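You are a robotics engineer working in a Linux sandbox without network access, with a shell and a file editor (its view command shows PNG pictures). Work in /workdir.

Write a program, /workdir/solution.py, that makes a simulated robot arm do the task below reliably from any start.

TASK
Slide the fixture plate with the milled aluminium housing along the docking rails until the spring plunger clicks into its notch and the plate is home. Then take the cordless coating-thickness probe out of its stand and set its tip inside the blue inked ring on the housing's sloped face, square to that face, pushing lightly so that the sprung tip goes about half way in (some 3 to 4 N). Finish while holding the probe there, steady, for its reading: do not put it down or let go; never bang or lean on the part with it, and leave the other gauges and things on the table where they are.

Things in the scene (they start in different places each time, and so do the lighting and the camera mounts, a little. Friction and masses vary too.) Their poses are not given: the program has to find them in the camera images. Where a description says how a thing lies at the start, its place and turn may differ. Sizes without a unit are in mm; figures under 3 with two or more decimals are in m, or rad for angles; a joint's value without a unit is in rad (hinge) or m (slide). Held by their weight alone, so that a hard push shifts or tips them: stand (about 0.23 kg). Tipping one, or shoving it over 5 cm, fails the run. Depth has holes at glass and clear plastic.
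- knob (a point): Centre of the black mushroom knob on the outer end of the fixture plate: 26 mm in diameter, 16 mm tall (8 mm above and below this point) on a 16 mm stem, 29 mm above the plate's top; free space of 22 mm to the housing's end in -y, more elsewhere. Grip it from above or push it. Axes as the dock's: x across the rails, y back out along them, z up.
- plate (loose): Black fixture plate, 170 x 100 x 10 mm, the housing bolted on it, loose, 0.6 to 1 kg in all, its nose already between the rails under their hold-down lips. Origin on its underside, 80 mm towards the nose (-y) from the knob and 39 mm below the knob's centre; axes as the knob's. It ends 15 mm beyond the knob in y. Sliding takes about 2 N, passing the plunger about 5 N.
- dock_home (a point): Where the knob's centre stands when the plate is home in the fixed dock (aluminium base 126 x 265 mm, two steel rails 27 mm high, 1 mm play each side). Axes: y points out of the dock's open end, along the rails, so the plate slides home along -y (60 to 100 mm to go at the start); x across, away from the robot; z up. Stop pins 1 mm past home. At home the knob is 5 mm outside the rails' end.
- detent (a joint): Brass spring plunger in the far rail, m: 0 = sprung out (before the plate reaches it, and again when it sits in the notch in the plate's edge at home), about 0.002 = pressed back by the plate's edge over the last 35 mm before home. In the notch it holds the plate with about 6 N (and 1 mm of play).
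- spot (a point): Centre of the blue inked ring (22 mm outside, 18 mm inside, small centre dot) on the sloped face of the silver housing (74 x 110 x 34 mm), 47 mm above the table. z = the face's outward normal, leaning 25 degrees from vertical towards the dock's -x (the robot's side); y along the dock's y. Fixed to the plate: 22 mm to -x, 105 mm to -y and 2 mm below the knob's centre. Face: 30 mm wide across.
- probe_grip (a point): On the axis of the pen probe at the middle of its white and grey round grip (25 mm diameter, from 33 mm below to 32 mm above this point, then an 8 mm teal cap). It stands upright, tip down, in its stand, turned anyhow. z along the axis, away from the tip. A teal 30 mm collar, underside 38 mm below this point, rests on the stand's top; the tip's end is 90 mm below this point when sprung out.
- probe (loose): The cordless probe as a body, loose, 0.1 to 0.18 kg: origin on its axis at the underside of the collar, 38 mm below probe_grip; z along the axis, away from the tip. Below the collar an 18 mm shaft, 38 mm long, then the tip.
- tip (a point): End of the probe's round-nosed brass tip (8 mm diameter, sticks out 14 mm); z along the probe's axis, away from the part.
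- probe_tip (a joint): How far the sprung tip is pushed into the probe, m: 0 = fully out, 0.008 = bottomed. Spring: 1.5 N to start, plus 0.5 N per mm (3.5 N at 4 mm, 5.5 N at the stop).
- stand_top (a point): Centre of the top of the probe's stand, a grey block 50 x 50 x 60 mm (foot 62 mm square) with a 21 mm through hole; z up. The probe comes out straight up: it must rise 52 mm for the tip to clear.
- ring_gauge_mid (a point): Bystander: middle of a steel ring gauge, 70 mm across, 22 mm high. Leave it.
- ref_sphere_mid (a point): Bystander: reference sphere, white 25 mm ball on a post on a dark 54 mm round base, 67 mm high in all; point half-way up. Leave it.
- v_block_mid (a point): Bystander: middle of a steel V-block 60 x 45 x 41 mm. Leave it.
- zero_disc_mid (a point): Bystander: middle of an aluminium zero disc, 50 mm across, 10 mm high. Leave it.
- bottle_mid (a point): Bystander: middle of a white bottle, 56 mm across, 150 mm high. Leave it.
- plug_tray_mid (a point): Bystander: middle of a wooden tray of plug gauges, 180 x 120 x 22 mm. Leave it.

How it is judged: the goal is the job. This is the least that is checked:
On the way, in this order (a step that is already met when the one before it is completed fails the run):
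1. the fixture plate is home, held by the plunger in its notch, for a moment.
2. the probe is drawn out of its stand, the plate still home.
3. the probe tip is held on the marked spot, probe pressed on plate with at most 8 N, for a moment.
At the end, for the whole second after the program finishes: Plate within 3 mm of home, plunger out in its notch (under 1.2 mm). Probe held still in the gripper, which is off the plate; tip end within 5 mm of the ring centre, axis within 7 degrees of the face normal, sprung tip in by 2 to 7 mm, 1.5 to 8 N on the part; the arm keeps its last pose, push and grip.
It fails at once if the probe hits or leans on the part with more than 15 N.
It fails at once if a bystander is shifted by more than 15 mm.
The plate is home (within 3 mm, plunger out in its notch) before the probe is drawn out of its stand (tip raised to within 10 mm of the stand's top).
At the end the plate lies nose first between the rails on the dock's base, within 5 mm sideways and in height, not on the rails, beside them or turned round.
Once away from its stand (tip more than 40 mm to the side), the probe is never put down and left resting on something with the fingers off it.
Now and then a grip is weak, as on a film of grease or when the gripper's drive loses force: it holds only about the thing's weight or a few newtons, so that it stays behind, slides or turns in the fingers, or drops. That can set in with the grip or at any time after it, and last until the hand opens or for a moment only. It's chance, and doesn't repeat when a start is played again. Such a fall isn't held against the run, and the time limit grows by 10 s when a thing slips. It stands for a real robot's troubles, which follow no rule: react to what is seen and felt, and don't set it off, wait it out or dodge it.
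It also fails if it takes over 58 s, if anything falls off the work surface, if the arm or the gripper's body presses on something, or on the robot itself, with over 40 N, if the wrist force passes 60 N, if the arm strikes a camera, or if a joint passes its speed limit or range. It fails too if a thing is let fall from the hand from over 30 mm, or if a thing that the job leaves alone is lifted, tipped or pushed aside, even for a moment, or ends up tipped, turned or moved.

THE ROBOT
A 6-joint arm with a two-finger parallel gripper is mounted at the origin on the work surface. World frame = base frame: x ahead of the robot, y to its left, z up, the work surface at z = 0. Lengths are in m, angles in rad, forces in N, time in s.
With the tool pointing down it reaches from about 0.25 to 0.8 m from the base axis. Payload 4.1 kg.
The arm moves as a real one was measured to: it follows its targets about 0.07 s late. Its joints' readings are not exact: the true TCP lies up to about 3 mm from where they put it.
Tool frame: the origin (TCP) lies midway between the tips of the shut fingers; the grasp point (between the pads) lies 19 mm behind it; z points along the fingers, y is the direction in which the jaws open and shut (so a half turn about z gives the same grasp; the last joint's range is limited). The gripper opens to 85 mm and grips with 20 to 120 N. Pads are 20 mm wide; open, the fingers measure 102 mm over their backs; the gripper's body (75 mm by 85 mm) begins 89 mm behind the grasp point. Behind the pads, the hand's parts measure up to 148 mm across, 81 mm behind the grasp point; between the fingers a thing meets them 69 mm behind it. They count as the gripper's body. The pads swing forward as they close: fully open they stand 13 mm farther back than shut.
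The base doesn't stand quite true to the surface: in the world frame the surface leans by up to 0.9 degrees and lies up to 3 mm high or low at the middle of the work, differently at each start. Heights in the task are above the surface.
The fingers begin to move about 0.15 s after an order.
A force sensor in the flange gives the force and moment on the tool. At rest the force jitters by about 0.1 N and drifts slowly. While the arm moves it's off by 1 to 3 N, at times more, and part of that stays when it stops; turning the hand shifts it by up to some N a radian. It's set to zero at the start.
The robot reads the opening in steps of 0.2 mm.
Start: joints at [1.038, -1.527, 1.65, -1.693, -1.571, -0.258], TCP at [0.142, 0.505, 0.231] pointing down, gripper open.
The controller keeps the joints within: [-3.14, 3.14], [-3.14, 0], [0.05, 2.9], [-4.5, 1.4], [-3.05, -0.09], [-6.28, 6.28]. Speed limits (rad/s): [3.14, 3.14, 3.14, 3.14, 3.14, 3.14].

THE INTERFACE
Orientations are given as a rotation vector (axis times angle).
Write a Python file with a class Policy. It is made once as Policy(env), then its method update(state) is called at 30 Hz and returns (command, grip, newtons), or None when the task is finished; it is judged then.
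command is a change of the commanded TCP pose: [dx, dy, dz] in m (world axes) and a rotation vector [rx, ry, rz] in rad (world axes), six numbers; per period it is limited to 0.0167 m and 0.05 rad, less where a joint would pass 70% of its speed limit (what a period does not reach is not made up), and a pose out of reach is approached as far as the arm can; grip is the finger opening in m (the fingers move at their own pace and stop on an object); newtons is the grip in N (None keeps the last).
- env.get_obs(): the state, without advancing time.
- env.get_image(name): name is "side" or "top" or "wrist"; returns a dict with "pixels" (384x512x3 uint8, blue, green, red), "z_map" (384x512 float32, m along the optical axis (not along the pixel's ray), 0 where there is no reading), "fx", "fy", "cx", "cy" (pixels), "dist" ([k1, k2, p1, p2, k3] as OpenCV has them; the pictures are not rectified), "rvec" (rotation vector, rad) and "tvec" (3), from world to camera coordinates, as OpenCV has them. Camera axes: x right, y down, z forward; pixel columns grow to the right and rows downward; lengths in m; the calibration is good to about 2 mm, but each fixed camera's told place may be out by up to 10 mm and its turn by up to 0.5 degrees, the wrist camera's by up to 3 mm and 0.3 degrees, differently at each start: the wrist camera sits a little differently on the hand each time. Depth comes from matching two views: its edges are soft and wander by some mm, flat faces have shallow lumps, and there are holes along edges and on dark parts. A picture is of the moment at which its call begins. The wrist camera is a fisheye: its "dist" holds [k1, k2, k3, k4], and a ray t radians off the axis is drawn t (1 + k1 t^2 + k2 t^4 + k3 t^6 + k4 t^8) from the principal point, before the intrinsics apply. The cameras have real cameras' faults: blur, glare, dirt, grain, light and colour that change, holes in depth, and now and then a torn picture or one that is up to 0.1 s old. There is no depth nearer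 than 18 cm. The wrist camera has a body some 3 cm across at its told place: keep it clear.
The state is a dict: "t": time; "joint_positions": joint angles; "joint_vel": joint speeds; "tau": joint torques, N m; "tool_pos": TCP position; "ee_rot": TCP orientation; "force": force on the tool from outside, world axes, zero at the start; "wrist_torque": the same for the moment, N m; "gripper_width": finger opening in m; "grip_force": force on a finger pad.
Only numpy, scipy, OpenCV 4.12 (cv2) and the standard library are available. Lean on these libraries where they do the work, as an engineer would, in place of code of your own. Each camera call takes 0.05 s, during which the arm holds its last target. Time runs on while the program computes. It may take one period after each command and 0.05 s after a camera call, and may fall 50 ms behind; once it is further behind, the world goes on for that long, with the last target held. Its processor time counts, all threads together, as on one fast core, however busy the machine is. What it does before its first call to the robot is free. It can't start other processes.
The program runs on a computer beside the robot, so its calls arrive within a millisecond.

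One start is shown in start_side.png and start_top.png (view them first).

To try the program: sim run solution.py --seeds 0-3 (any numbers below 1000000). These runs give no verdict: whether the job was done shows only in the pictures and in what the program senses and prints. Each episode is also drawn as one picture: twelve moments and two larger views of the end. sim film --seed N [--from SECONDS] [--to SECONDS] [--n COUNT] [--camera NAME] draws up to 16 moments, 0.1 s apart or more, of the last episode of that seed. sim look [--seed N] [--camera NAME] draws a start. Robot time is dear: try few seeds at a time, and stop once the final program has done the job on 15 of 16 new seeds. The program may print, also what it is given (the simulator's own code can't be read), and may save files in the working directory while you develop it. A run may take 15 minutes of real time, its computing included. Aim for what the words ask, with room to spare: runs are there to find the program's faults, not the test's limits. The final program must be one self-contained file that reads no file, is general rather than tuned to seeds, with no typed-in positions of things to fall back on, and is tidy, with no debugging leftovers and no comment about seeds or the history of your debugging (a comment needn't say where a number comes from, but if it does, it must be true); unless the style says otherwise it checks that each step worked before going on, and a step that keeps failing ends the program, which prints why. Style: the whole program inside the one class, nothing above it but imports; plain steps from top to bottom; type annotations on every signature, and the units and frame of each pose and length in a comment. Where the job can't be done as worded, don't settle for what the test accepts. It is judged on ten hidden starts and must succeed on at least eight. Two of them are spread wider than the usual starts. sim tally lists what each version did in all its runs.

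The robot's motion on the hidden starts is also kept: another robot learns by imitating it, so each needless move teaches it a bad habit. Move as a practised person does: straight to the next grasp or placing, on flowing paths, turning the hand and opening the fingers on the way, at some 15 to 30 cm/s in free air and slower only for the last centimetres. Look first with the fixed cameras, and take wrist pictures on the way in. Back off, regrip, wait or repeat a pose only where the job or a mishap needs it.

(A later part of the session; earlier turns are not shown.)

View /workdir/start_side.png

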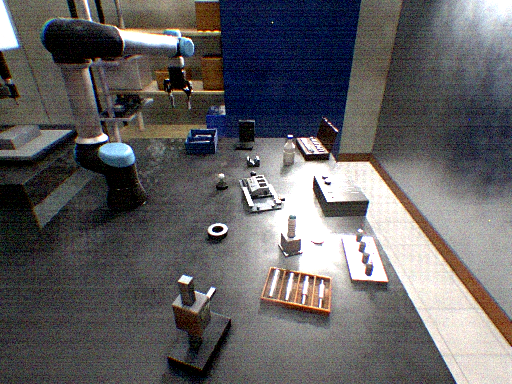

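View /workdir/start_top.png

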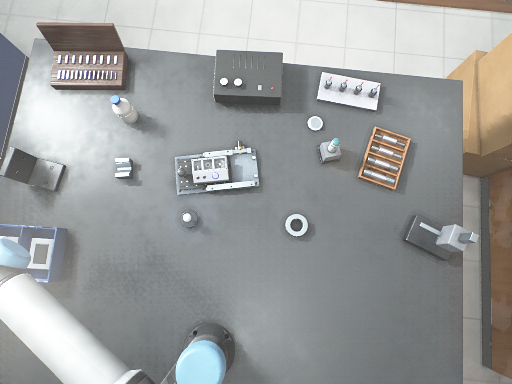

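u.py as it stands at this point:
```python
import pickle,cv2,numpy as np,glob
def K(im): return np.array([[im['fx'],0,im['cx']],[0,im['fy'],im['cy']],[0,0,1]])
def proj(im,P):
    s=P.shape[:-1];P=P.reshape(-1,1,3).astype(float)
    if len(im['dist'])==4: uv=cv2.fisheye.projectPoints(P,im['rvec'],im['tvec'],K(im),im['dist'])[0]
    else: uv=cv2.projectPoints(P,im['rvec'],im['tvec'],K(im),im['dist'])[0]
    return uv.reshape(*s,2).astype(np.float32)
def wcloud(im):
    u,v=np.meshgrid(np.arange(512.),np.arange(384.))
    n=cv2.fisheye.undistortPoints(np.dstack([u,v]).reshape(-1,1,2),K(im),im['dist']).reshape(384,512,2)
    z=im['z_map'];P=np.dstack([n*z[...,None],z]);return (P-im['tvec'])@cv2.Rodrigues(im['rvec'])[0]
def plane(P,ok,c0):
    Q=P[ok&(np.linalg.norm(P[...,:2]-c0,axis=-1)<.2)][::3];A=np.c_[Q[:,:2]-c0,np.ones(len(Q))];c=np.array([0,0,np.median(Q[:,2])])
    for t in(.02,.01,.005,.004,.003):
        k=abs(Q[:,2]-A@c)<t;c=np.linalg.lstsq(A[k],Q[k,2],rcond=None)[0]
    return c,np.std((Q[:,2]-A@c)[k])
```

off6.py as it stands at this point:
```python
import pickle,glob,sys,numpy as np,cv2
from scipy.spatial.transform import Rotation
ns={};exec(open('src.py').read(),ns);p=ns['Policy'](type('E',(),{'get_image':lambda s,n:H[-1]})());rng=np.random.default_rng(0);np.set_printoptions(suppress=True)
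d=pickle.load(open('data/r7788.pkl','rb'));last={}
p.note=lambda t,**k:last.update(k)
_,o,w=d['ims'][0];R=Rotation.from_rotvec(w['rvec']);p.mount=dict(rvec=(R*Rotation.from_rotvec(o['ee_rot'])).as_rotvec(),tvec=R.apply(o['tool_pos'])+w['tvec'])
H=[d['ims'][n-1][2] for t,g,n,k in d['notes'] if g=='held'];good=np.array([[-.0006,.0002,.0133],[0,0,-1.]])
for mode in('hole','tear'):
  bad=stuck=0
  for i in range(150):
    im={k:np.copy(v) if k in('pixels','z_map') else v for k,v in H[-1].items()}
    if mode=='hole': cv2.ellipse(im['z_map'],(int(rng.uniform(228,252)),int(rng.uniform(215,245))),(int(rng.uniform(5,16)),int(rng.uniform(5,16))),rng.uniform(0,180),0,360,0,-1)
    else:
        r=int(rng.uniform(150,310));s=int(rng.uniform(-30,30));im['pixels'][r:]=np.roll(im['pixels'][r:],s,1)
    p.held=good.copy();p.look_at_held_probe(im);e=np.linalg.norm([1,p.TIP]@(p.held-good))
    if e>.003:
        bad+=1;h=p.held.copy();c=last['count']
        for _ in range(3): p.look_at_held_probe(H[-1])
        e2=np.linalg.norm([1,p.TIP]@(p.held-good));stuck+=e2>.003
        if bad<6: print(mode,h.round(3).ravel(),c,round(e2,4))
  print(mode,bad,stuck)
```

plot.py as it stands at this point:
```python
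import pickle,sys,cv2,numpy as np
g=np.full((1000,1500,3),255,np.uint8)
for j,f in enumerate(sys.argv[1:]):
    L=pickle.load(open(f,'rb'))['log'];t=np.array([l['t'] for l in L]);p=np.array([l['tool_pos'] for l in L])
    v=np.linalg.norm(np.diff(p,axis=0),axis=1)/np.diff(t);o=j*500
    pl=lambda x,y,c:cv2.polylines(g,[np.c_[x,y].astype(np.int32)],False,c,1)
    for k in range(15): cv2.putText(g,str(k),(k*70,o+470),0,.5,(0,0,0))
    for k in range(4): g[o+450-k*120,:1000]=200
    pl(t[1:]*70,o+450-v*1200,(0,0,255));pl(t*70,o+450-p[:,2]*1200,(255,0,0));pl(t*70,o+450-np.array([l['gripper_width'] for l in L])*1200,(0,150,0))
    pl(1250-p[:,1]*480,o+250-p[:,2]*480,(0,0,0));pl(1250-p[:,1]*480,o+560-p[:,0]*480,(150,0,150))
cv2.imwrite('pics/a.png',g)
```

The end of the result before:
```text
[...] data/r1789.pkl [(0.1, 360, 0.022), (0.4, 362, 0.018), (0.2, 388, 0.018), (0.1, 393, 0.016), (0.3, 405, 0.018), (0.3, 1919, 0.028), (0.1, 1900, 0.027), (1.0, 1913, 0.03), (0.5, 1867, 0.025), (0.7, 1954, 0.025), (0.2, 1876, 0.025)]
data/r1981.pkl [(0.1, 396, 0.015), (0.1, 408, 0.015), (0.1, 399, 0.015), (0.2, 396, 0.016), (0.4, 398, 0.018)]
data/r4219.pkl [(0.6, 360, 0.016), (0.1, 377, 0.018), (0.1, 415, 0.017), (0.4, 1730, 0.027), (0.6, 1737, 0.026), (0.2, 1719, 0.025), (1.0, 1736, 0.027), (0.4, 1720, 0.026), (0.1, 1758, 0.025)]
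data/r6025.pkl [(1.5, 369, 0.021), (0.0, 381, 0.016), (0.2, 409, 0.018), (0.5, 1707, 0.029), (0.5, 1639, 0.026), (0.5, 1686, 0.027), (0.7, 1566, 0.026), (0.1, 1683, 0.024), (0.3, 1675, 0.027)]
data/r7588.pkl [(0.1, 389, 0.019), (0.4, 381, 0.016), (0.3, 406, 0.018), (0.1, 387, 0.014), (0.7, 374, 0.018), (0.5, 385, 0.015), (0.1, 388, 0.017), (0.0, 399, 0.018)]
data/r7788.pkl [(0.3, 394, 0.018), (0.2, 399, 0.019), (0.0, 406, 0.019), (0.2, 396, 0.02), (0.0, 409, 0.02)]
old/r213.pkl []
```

```bash
cd /workdir; export OMP_NUM_THREADS=1; python3 - <<'E'
import pickle,glob,numpy as np,cv2
from scipy.spatial.transform import Rotation
ns={};exec(open('src.py').read(),ns)
class E:
    def get_image(s,n):
        if n=='top': s.i=(s.i+1)%3; return s.T[s.i]
        return s.w
for f in ['data/r0196.pkl','data/r1981.pkl','data/r7588.pkl','data/r7788.pkl']:
    d=pickle.load(open(f,'rb'));e=E();e.i=0;e.T=[i for n,o,i in d['ims'] if n=='top'];p=ns['Policy'](e);last={};p.note=lambda t,**k:last.update(k)
    _,o,e.w=d['ims'][0];p.pos=o['tool_pos'];p.rot=Rotation.from_rotvec(o['ee_rot']);p.survey();out=[];ring=[]
    for t,g,n,k in d['notes']:
        im=d['ims'][n-1][2];grey=dict(im,pixels=np.full_like(im['pixels'],200))
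        if g=='dock' and t<3.5: e.w=im;p.look_at_dock()
        if g=='held':
            p.held=np.array([k['collar'],(k['collar']-k['tip'])/.052]);p.measure_held_probe(grey);out.append(((last['tip']-k['tip'])*1e3).round(1).tolist())
        if g=='ring':
            p.dock[3]=0;p.spot=p.on_dock(p.SPOT);p.normal=(p.dock_turn()*p.FACE).apply(p.UP);p.look_at_spot(im);a=p.spot.copy();c=p.look_at_spot(grey);ring.append((((p.spot-a)*1e3).round(1).tolist(),round(last['share'],2)))
    print(out,'\n  ',ring)
E
sim run solution.py --seeds 300-307 | grep -v drawn
```

```text
[[1.0, 0.1, 1.8], [-0.9, 0.2, -0.1], [-0.1, 0.1, -0.3], [-0.0, 0.1, 0.4], [-0.2, 0.1, 0.8], [-0.4, -0.1, 13.4]] 
   [([0.5, -0.5, 0.0], 0.88), ([0.4, -0.8, -0.0], 0.88)]
[[-0.0, 0.3, -0.1], [-0.1, 0.1, 1.1], [0.1, 0.1, 0.2], [0.0, 0.3, 0.8], [-0.3, 0.2, 14.6]] 
   [([0.5, 0.4, -1.0], 0.87), ([0.2, 0.3, -1.2], 0.87)]
[[-0.0, 0.1, -0.0], [-0.1, 0.3, 0.2], [0.2, 0.4, 0.8], [-0.0, 0.2, 0.1], [-4.1, 0.0, 6.4], [-0.3, 0.2, 0.1], [-0.1, 0.1, 0.3], [-0.2, -0.1, 12.9]] 
   [([0.4, 0.3, -1.3], 0.85), ([0.4, 0.2, -1.6], 0.84), ([0.5, 0.4, -1.8], 0.85), ([0.7, 0.4, -1.5], 0.85)]
[[-0.0, 0.0, -0.0], [-0.1, 0.3, -0.1], [0.2, 0.3, -0.1], [-0.1, 0.3, -0.0], [0.3, 0.3, 0.0]] 
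   [([0.1, 0.1, -0.8], 0.87), ([0.0, 0.8, -0.5], 0.87)]
seed 300: ran (13.96 s, 0.16 s of it while the program computed)
  peaks (forces smoothed over 0.04 s; joint_speed as a share of its limit): {'wrist_N': 14.15, 'joint_speed': 0.24}
  printed:
    The tip is 0.6 mm from the ring's centre, 0.4 degrees off square.
    Holding the probe with its tip 3.9 mm in, at 3.3 N.
seed 301: ran (12.82 s, 0.16 s of it while the program computed)
  peaks (forces smoothed over 0.04 s; joint_speed as a share of its limit): {'wrist_N': 13.79, 'joint_speed': 0.21}
  printed:
    The tip is 0.8 mm from the ring's centre, 0.6 degrees off square.
    Holding the probe with its tip 4.2 mm in, at 3.6 N.
seed 302: ran (13.45 s, 0.15 s of it while the program computed)
  peaks (forces smoothed over 0.04 s; joint_speed as a share of its limit): {'wrist_N': 11.88, 'joint_speed': 0.28}
  printed:
    The tip is 0.3 mm from the ring's centre, 0.0 degrees off square.
    Holding the probe with its tip 5.2 mm in, at 4.8 N.
seed 303: ran (13.16 s, 0.14 s of it while the program computed)
  peaks (forces smoothed over 0.04 s; joint_speed as a share of its limit): {'wrist_N': 14.03, 'joint_speed': 0.25}
  printed:
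    The tip is 0.3 mm from the ring's centre, 0.1 degrees off square.
    Holding the probe with its tip 4.4 mm in, at 3.9 N.
seed 304: ran (14.37 s, 0.17 s of it while the program computed)
  peaks (forces smoothed over 0.04 s; joint_speed as a share of its limit): {'wrist_N': 10.28, 'joint_speed': 0.21}
  printed:
    The tip is 0.1 mm from the ring's centre, 0.0 degrees off square.
    Holding the probe with its tip 4.8 mm in, at 4.3 N.
seed 305: ran (14.91 s, 0.14 s of it while the program computed)
  peaks (forces smoothed over 0.04 s; joint_speed as a share of its limit): {'wrist_N': 12.64, 'joint_speed': 0.22}
  printed:
    The tip is 1.1 mm from the ring's centre, 0.7 degrees off square.
    Holding the probe with its tip 4.0 mm in, at 3.4 N.
seed 306: ran (13.08 s, 0.15 s of it while the program computed)
  peaks (forces smoothed over 0.04 s; joint_speed as a share of its limit): {'wrist_N': 13.57, 'joint_speed': 0.21}
  printed:
    The tip is 1.6 mm from the ring's centre, 1.0 degrees off square.
    Holding the probe with its tip 4.2 mm in, at 3.6 N.
seed 307: ran (13.37 s, 0.15 s of it while the program computed)
  peaks (forces smoothed over 0.04 s; joint_speed as a share of its limit): {'wrist_N': 13.25, 'joint_speed': 0.23}
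  printed:
    The tip is 0.3 mm from the ring's centre, 0.1 degrees off square.
    Holding the probe with its tip 3.6 mm in, at 2.9 N.
8 run
```

```bash
cd /workdir; sim run solution.py --seeds 308-315 | grep -v drawn; python3 - <<'E'
import cv2,glob,numpy as np
T=[]
for s in range(300,316):
    f=sorted(glob.glob(f'pics/film_*_{s}.png'))[-1];g=cv2.imread(f)
    a=cv2.resize(g[850:970,200:360],(320,240),interpolation=cv2.INTER_CUBIC);cv2.putText(a,str(s),(3,15),0,.6,(0,255,255))
    T.append(np.hstack([a[:, 20:300],cv2.resize(g[760:1020,740:1060],(200,240),interpolation=cv2.INTER_AREA)]))
cv2.imwrite('pics/a.png',np.vstack([np.hstack(T[i:i+4]) for i in range(0,16,4)]))
E
```

View /workdir/pics/a.png

```text
seed 308: ran (14.79 s, 0.16 s of it while the program computed)
  peaks (forces smoothed over 0.04 s; joint_speed as a share of its limit): {'wrist_N': 14.48, 'joint_speed': 0.22}
  printed:
    The tip is 0.0 mm from the ring's centre, 0.1 degrees off square.
    Holding the probe with its tip 3.8 mm in, at 3.1 N.
seed 309: ran (13.6 s, 0.15 s of it while the program computed)
  peaks (forces smoothed over 0.04 s; joint_speed as a share of its limit): {'wrist_N': 14.45, 'joint_speed': 0.39}
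  printed:
    The tip is 0.3 mm from the ring's centre, 0.0 degrees off square.
    Holding the probe with its tip 3.9 mm in, at 3.2 N.
seed 310: ran (14.17 s, 0.16 s of it while the program computed)
  peaks (forces smoothed over 0.04 s; joint_speed as a share of its limit): {'wrist_N': 12.13, 'joint_speed': 0.2}
  printed:
    The tip is 0.5 mm from the ring's centre, 0.3 degrees off square.
    Holding the probe with its tip 4.3 mm in, at 3.7 N.
seed 311: ran (13.54 s, 0.14 s of it while the program computed)
  peaks (forces smoothed over 0.04 s; joint_speed as a share of its limit): {'wrist_N': 12.32, 'joint_speed': 0.29}
  printed:
    The tip is 0.1 mm from the ring's centre, 0.0 degrees off square.
    Holding the probe with its tip 4.2 mm in, at 3.6 N.
seed 312: ran (14.29 s, 0.12 s of it while the program computed)
  peaks (forces smoothed over 0.04 s; joint_speed as a share of its limit): {'wrist_N': 14.85, 'joint_speed': 0.21}
  printed:
    The tip is 0.6 mm from the ring's centre, 0.3 degrees off square.
    Holding the probe with its tip 4.2 mm in, at 3.6 N.
seed 313: ran (13.77 s, 0.14 s of it while the program computed)
  peaks (forces smoothed over 0.04 s; joint_speed as a share of its limit): {'wrist_N': 13.32, 'joint_speed': 0.32}
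  printed:
    The tip is 0.4 mm from the ring's centre, 0.1 degrees off square.
    Holding the probe with its tip 3.8 mm in, at 3.1 N.
seed 314: ran (33.69 s, 0.12 s of it while the program computed)
  peaks (forces smoothed over 0.04 s; joint_speed as a share of its limit): {'wrist_N': 12.92, 'joint_speed': 0.43}
  printed:
    The probe slips in the fingers: gripping again.
    The probe slips in the fingers: gripping again.
    The probe slips in the fingers: gripping again.
    The probe is not in the hand: looking for it.
    The probe slips in the fingers: gripping again.
    The probe slips in the fingers: gripping again.
    The probe slips in the fingers: gripping again.
    The probe is not in the hand: looking for it.
    The probe slips in the fingers: gripping again.
    The tip is 0.6 mm from the ring's centre, 0.5 degrees off square.
    Holding the probe with its tip 4.3 mm in, at 3.7 N.
seed 315: ran (14.09 s, 0.14 s of it while the program computed)
  peaks (forces smoothed over 0.04 s; joint_speed as a share of its limit): {'wrist_N': 13.66, 'joint_speed': 0.22}
  printed:
    The tip is 0.1 mm from the ring's centre, 0.1 degrees off square.
    Holding the probe with its tip 4.2 mm in, at 3.6 N.
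8 run
```

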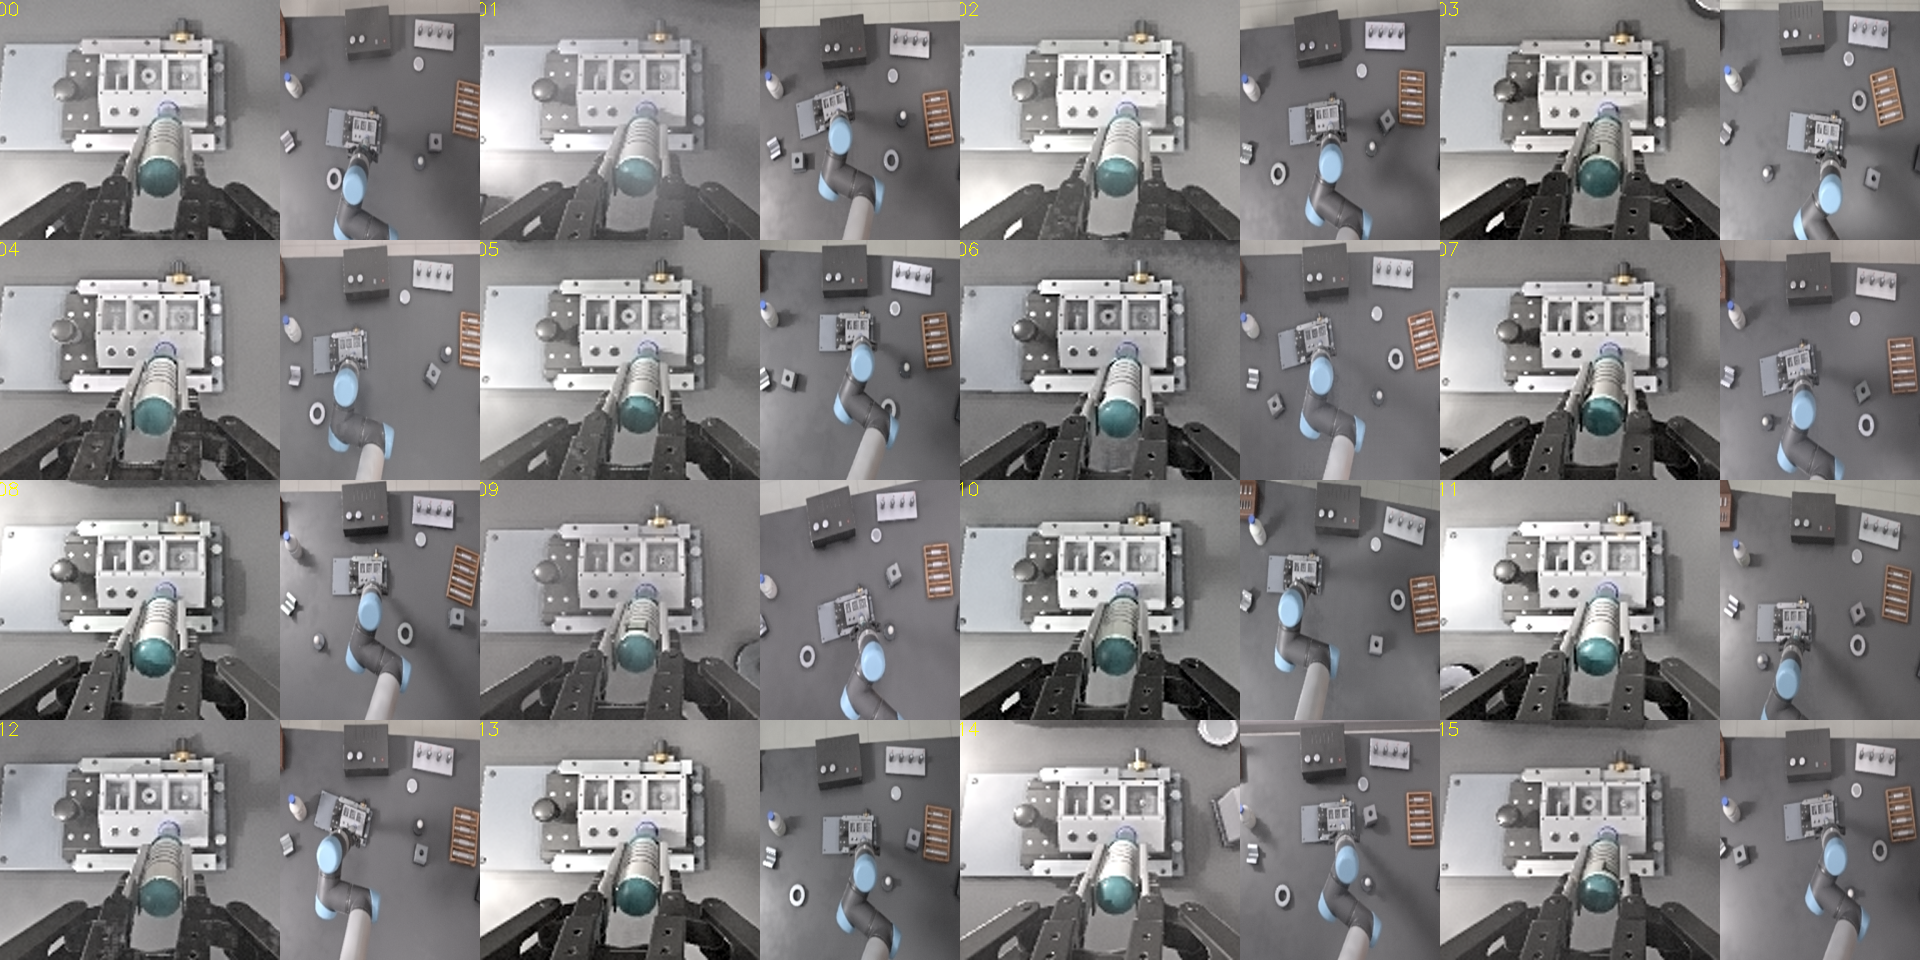

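```bash
cd /workdir; sim run dev.py --seeds 314 | grep -v drawn > out.txt; head -40 out.txt; f=$(grep -o 'data/r[0-9]*.pkl' out.txt); echo $f; python3 - $f <<'E'
from u import *
import sys
d=pickle.load(open(sys.argv[1],'rb'));a=[];b=[];H=[x for x in d['notes'] if x[1]=='held']
for t,g,n,k in H[:4]+H[-3:]:
    im=d['ims'][n-1][2];h=cv2.applyColorMap(np.clip((im['z_map']-.17)/.15*255,0,255).astype(np.uint8),cv2.COLORMAP_TURBO);h[im['z_map']==0]=0
    a.append(cv2.resize(im['pixels'][170:330,200:290],None,fx=3,fy=3));b.append(cv2.resize(h[170:290,200:290],None,fx=3,fy=3,interpolation=0))
cv2.imwrite('pics/a.png',np.vstack([np.hstack(a),np.hstack(b)]))
E
```

View /workdir/pics/a.png

```text
seed 314: stopped at 52.89 s: the program stopped with an error, or used up its computing time (52.89 s, 0.12 s of it while the program computed)
  peaks (forces smoothed over 0.04 s; joint_speed as a share of its limit): {'wrist_N': 12.82, 'joint_speed': 0.43}
  printed:
    0.00 survey dock=[0.6189, -0.003, 0.0364, 0.0714] fit=0.7677 stand_fit=0.4666 stand=[0.6269, -0.2449]
    2.59 dock dock=[0.6238, -0.0032, 0.0422, 0.0722] share=0.9166 h=0.0031
    2.91 dock dock=[0.624, -0.0026, 0.0389, 0.0715] share=0.8937 h=0.0028
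    4.89 pushed left=-0.0042 force=11.2492
    5.19 dock dock=[0.6227, -0.0017, 0.0312, -0.0014] share=0.8869 h=0.0025
    6.28 seated guess=[0.6403, -0.2481, 0.0623] probe=[0.6387, -0.2486, 0.0631] count=580.0
    6.59 seated guess=[0.6411, -0.2486, 0.0622] probe=[0.6381, -0.2487, 0.0634] count=576.0
    8.21 held collar=[-0.0004, -0.0009, 0.0175] tip=[-0.0008, -0.0009, 0.0695] tilt=-0.5059 count=358.0 cap=[235.2454, 273.1182]
    8.21 held collar=[0.0002, -0.0014, 0.021] tip=[0.0008, -0.0014, 0.073] tilt=0.7132 count=387.0 cap=[234.3577, 271.6709]
    8.21 held collar=[-0.0001, -0.001, 0.0205] tip=[0.0003, -0.001, 0.0725] tilt=0.3914 count=443.0 cap=[235.201, 272.0323]
    8.21 lift slid=0.0082 seen=1.0 firm=1.0
    The probe slips in the fingers: gripping again.
    10.46 held collar=[0.0, -0.0009, 0.0223] tip=[0.0007, -0.0009, 0.0743] tilt=0.7543 count=405.0 cap=[235.5715, 270.9747]
    10.46 held collar=[0.0001, -0.0011, 0.0271] tip=[0.0002, -0.0011, 0.0791] tilt=0.1231 count=462.0 cap=[236.3173, 266.6645]
    10.46 held collar=[0.0005, -0.001, 0.0343] tip=[0.0011, -0.001, 0.0863] tilt=0.6864 count=488.0 cap=[236.5574, 261.9224]
    10.46 held collar=[0.0004, -0.0011, 0.0492] tip=[0.0006, -0.0011, 0.1012] tilt=0.2063 count=575.0 cap=[237.8201, 252.3146]
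    10.46 held collar=[0.0005, -0.0012, 0.0523] tip=[0.0009, -0.0012, 0.1043] tilt=0.3393 count=597.0 cap=[238.2518, 250.013]
    10.46 lift slid=0.0 seen=0.0 firm=0.0
    The probe slips in the fingers: gripping again.
    12.78 held collar=[0.0008, -0.0013, 0.0202] tip=[0.0013, -0.0013, 0.0722] tilt=0.5044 count=404.0 cap=[234.4374, 271.2578]
    12.78 held collar=[0.0008, -0.001, 0.0187] tip=[0.0004, -0.001, 0.0707] tilt=-0.3421 count=425.0 cap=[234.6229, 271.0659]
    12.78 lift slid=0.0064 seen=1.0 firm=1.0
    The probe slips in the fingers: gripping again.
    The probe is not in the hand: looking for it.
    15.18 seated guess=[0.6388, -0.2476, 0.0622] probe=[0.6388, -0.2476, 0.0623] count=339.0
    15.49 seated guess=[0.64, -0.2484, 0.0622] probe=[0.639, -0.2481, 0.0629] count=395.0
    15.84 seated guess=[0.6411, -0.2481, 0.0621] probe=[0.6385, -0.2475, 0.0633] count=658.0
    17.46 held collar=[0.0001, -0.0013, 0.0201] tip=[0.0004, -0.0013, 0.0721] tilt=0.2832 count=403.0 cap=[233.7947, 271.5917]
    17.46 held collar=[0.0003, -0.0011, 0.0207] tip=[0.001, -0.0011, 0.0726] tilt=0.8472 count=381.0 cap=[234.5194, 272.0238]
    17.46 lift slid=0.0083 seen=1.0 firm=0.0
    The probe slips in the fingers: gripping again.
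    19.66 held collar=[-0.0002, -0.0012, 0.0194] tip=[-0.0003, -0.0012, 0.0714] tilt=-0.1513 count=406.0 cap=[234.6697, 272.0991]
    19.66 held collar=[0.0004, -0.0014, 0.021] tip=[0.0014, -0.0014, 0.073] tilt=1.0497 count=396.0 cap=[234.1447, 271.9367]
    19.66 lift slid=0.0087 seen=1.0 firm=1.0
    The probe slips in the fingers: gripping again.
    21.86 held collar=[-0.0003, -0.0012, 0.02] tip=[-0.0002, -0.0012, 0.072] tilt=0.1201 count=404.0 cap=[234.6278, 272.1005]
    21.86 held collar=[-0.0001, -0.0012, 0.02] tip=[-0.0, -0.0012, 0.072] tilt=0.1022 count=420.0 cap=[234.0642, 271.8521]
data/r9341.pkl
Traceback (most recent call last):
  File "<stdin>", line 3, in <module>
_pickle.UnpicklingError: pickle data was truncated
```

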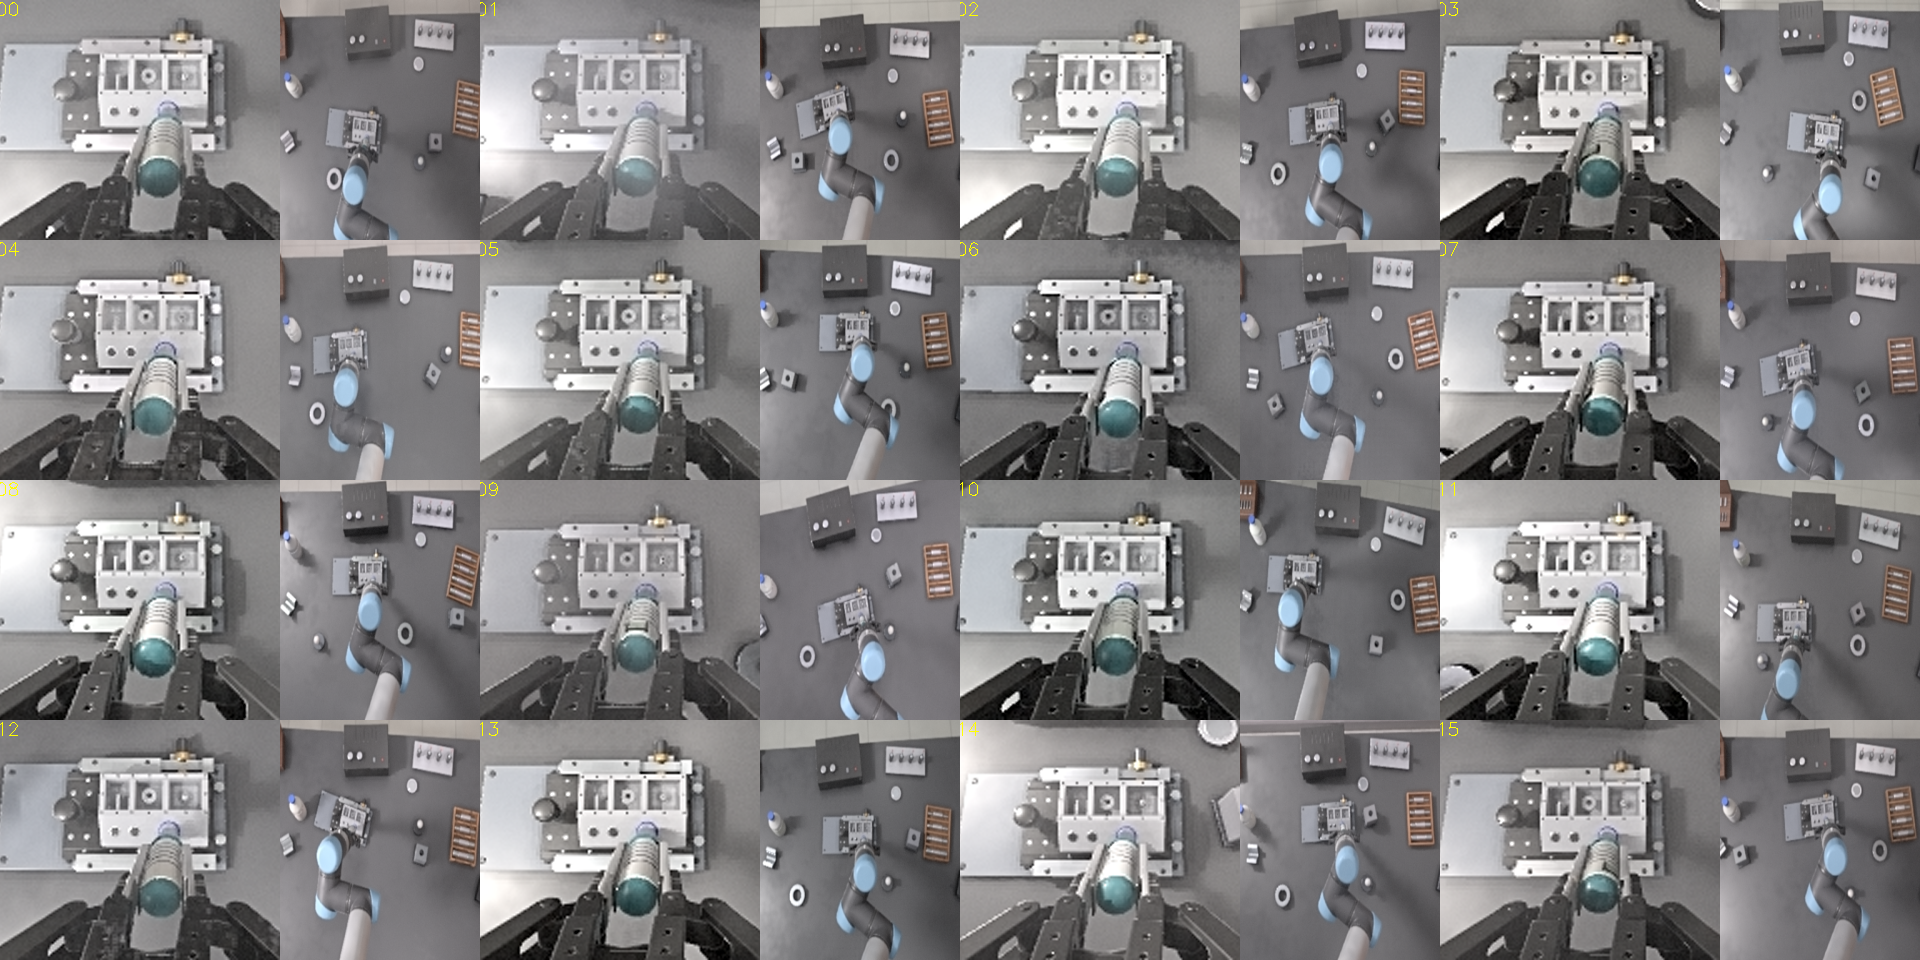

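```bash
cd /workdir; tail -5 out.txt; python3 - <<'E'
import pickle,numpy as np,cv2
u=pickle._Unpickler(open('data/r9341.pkl','rb'))
try: u.load()
except Exception as e: print(type(e))
I=[v for v in u.memo.values() if isinstance(v,tuple) and len(v)==3 and isinstance(v[0],str) and isinstance(v[2],dict) and 'pixels' in v[2]]
print(len(I));pickle.dump(dict(ims=I[:40]),open('old/glare.pkl','wb'))
ns={};exec(open('src.py').read(),ns);p=ns['Policy'](None)
S=[I[i][2] for i in(8,9,10,11,12,13,14)]
cv2.imwrite('pics/a.png',np.vstack([np.hstack([cv2.resize(im['pixels'][200:320,200:290],None,fx=3,fy=3) for im in S]),np.hstack([cv2.resize(cv2.applyColorMap(np.clip(p.tealness(im)[200:320,200:290]*700,0,255).astype(np.uint8),cv2.COLORMAP_TURBO),None,fx=3,fy=3) for im in S])]))
E
rm data/r9341.pkl
```

View /workdir/pics/a.png

```text
    
    52.79 pressed by_travel=0.0042 by_force=0.0033 slid=0.0003
    Holding the probe with its tip 3.8 mm in, at 3.2 N.
    data/r9341.pkl slow [(0.0, 0.19), (8.2, 0.07), (10.5, 0.12), (30.9, 0.08)]
1 run
<class 'EOFError'>
48
```

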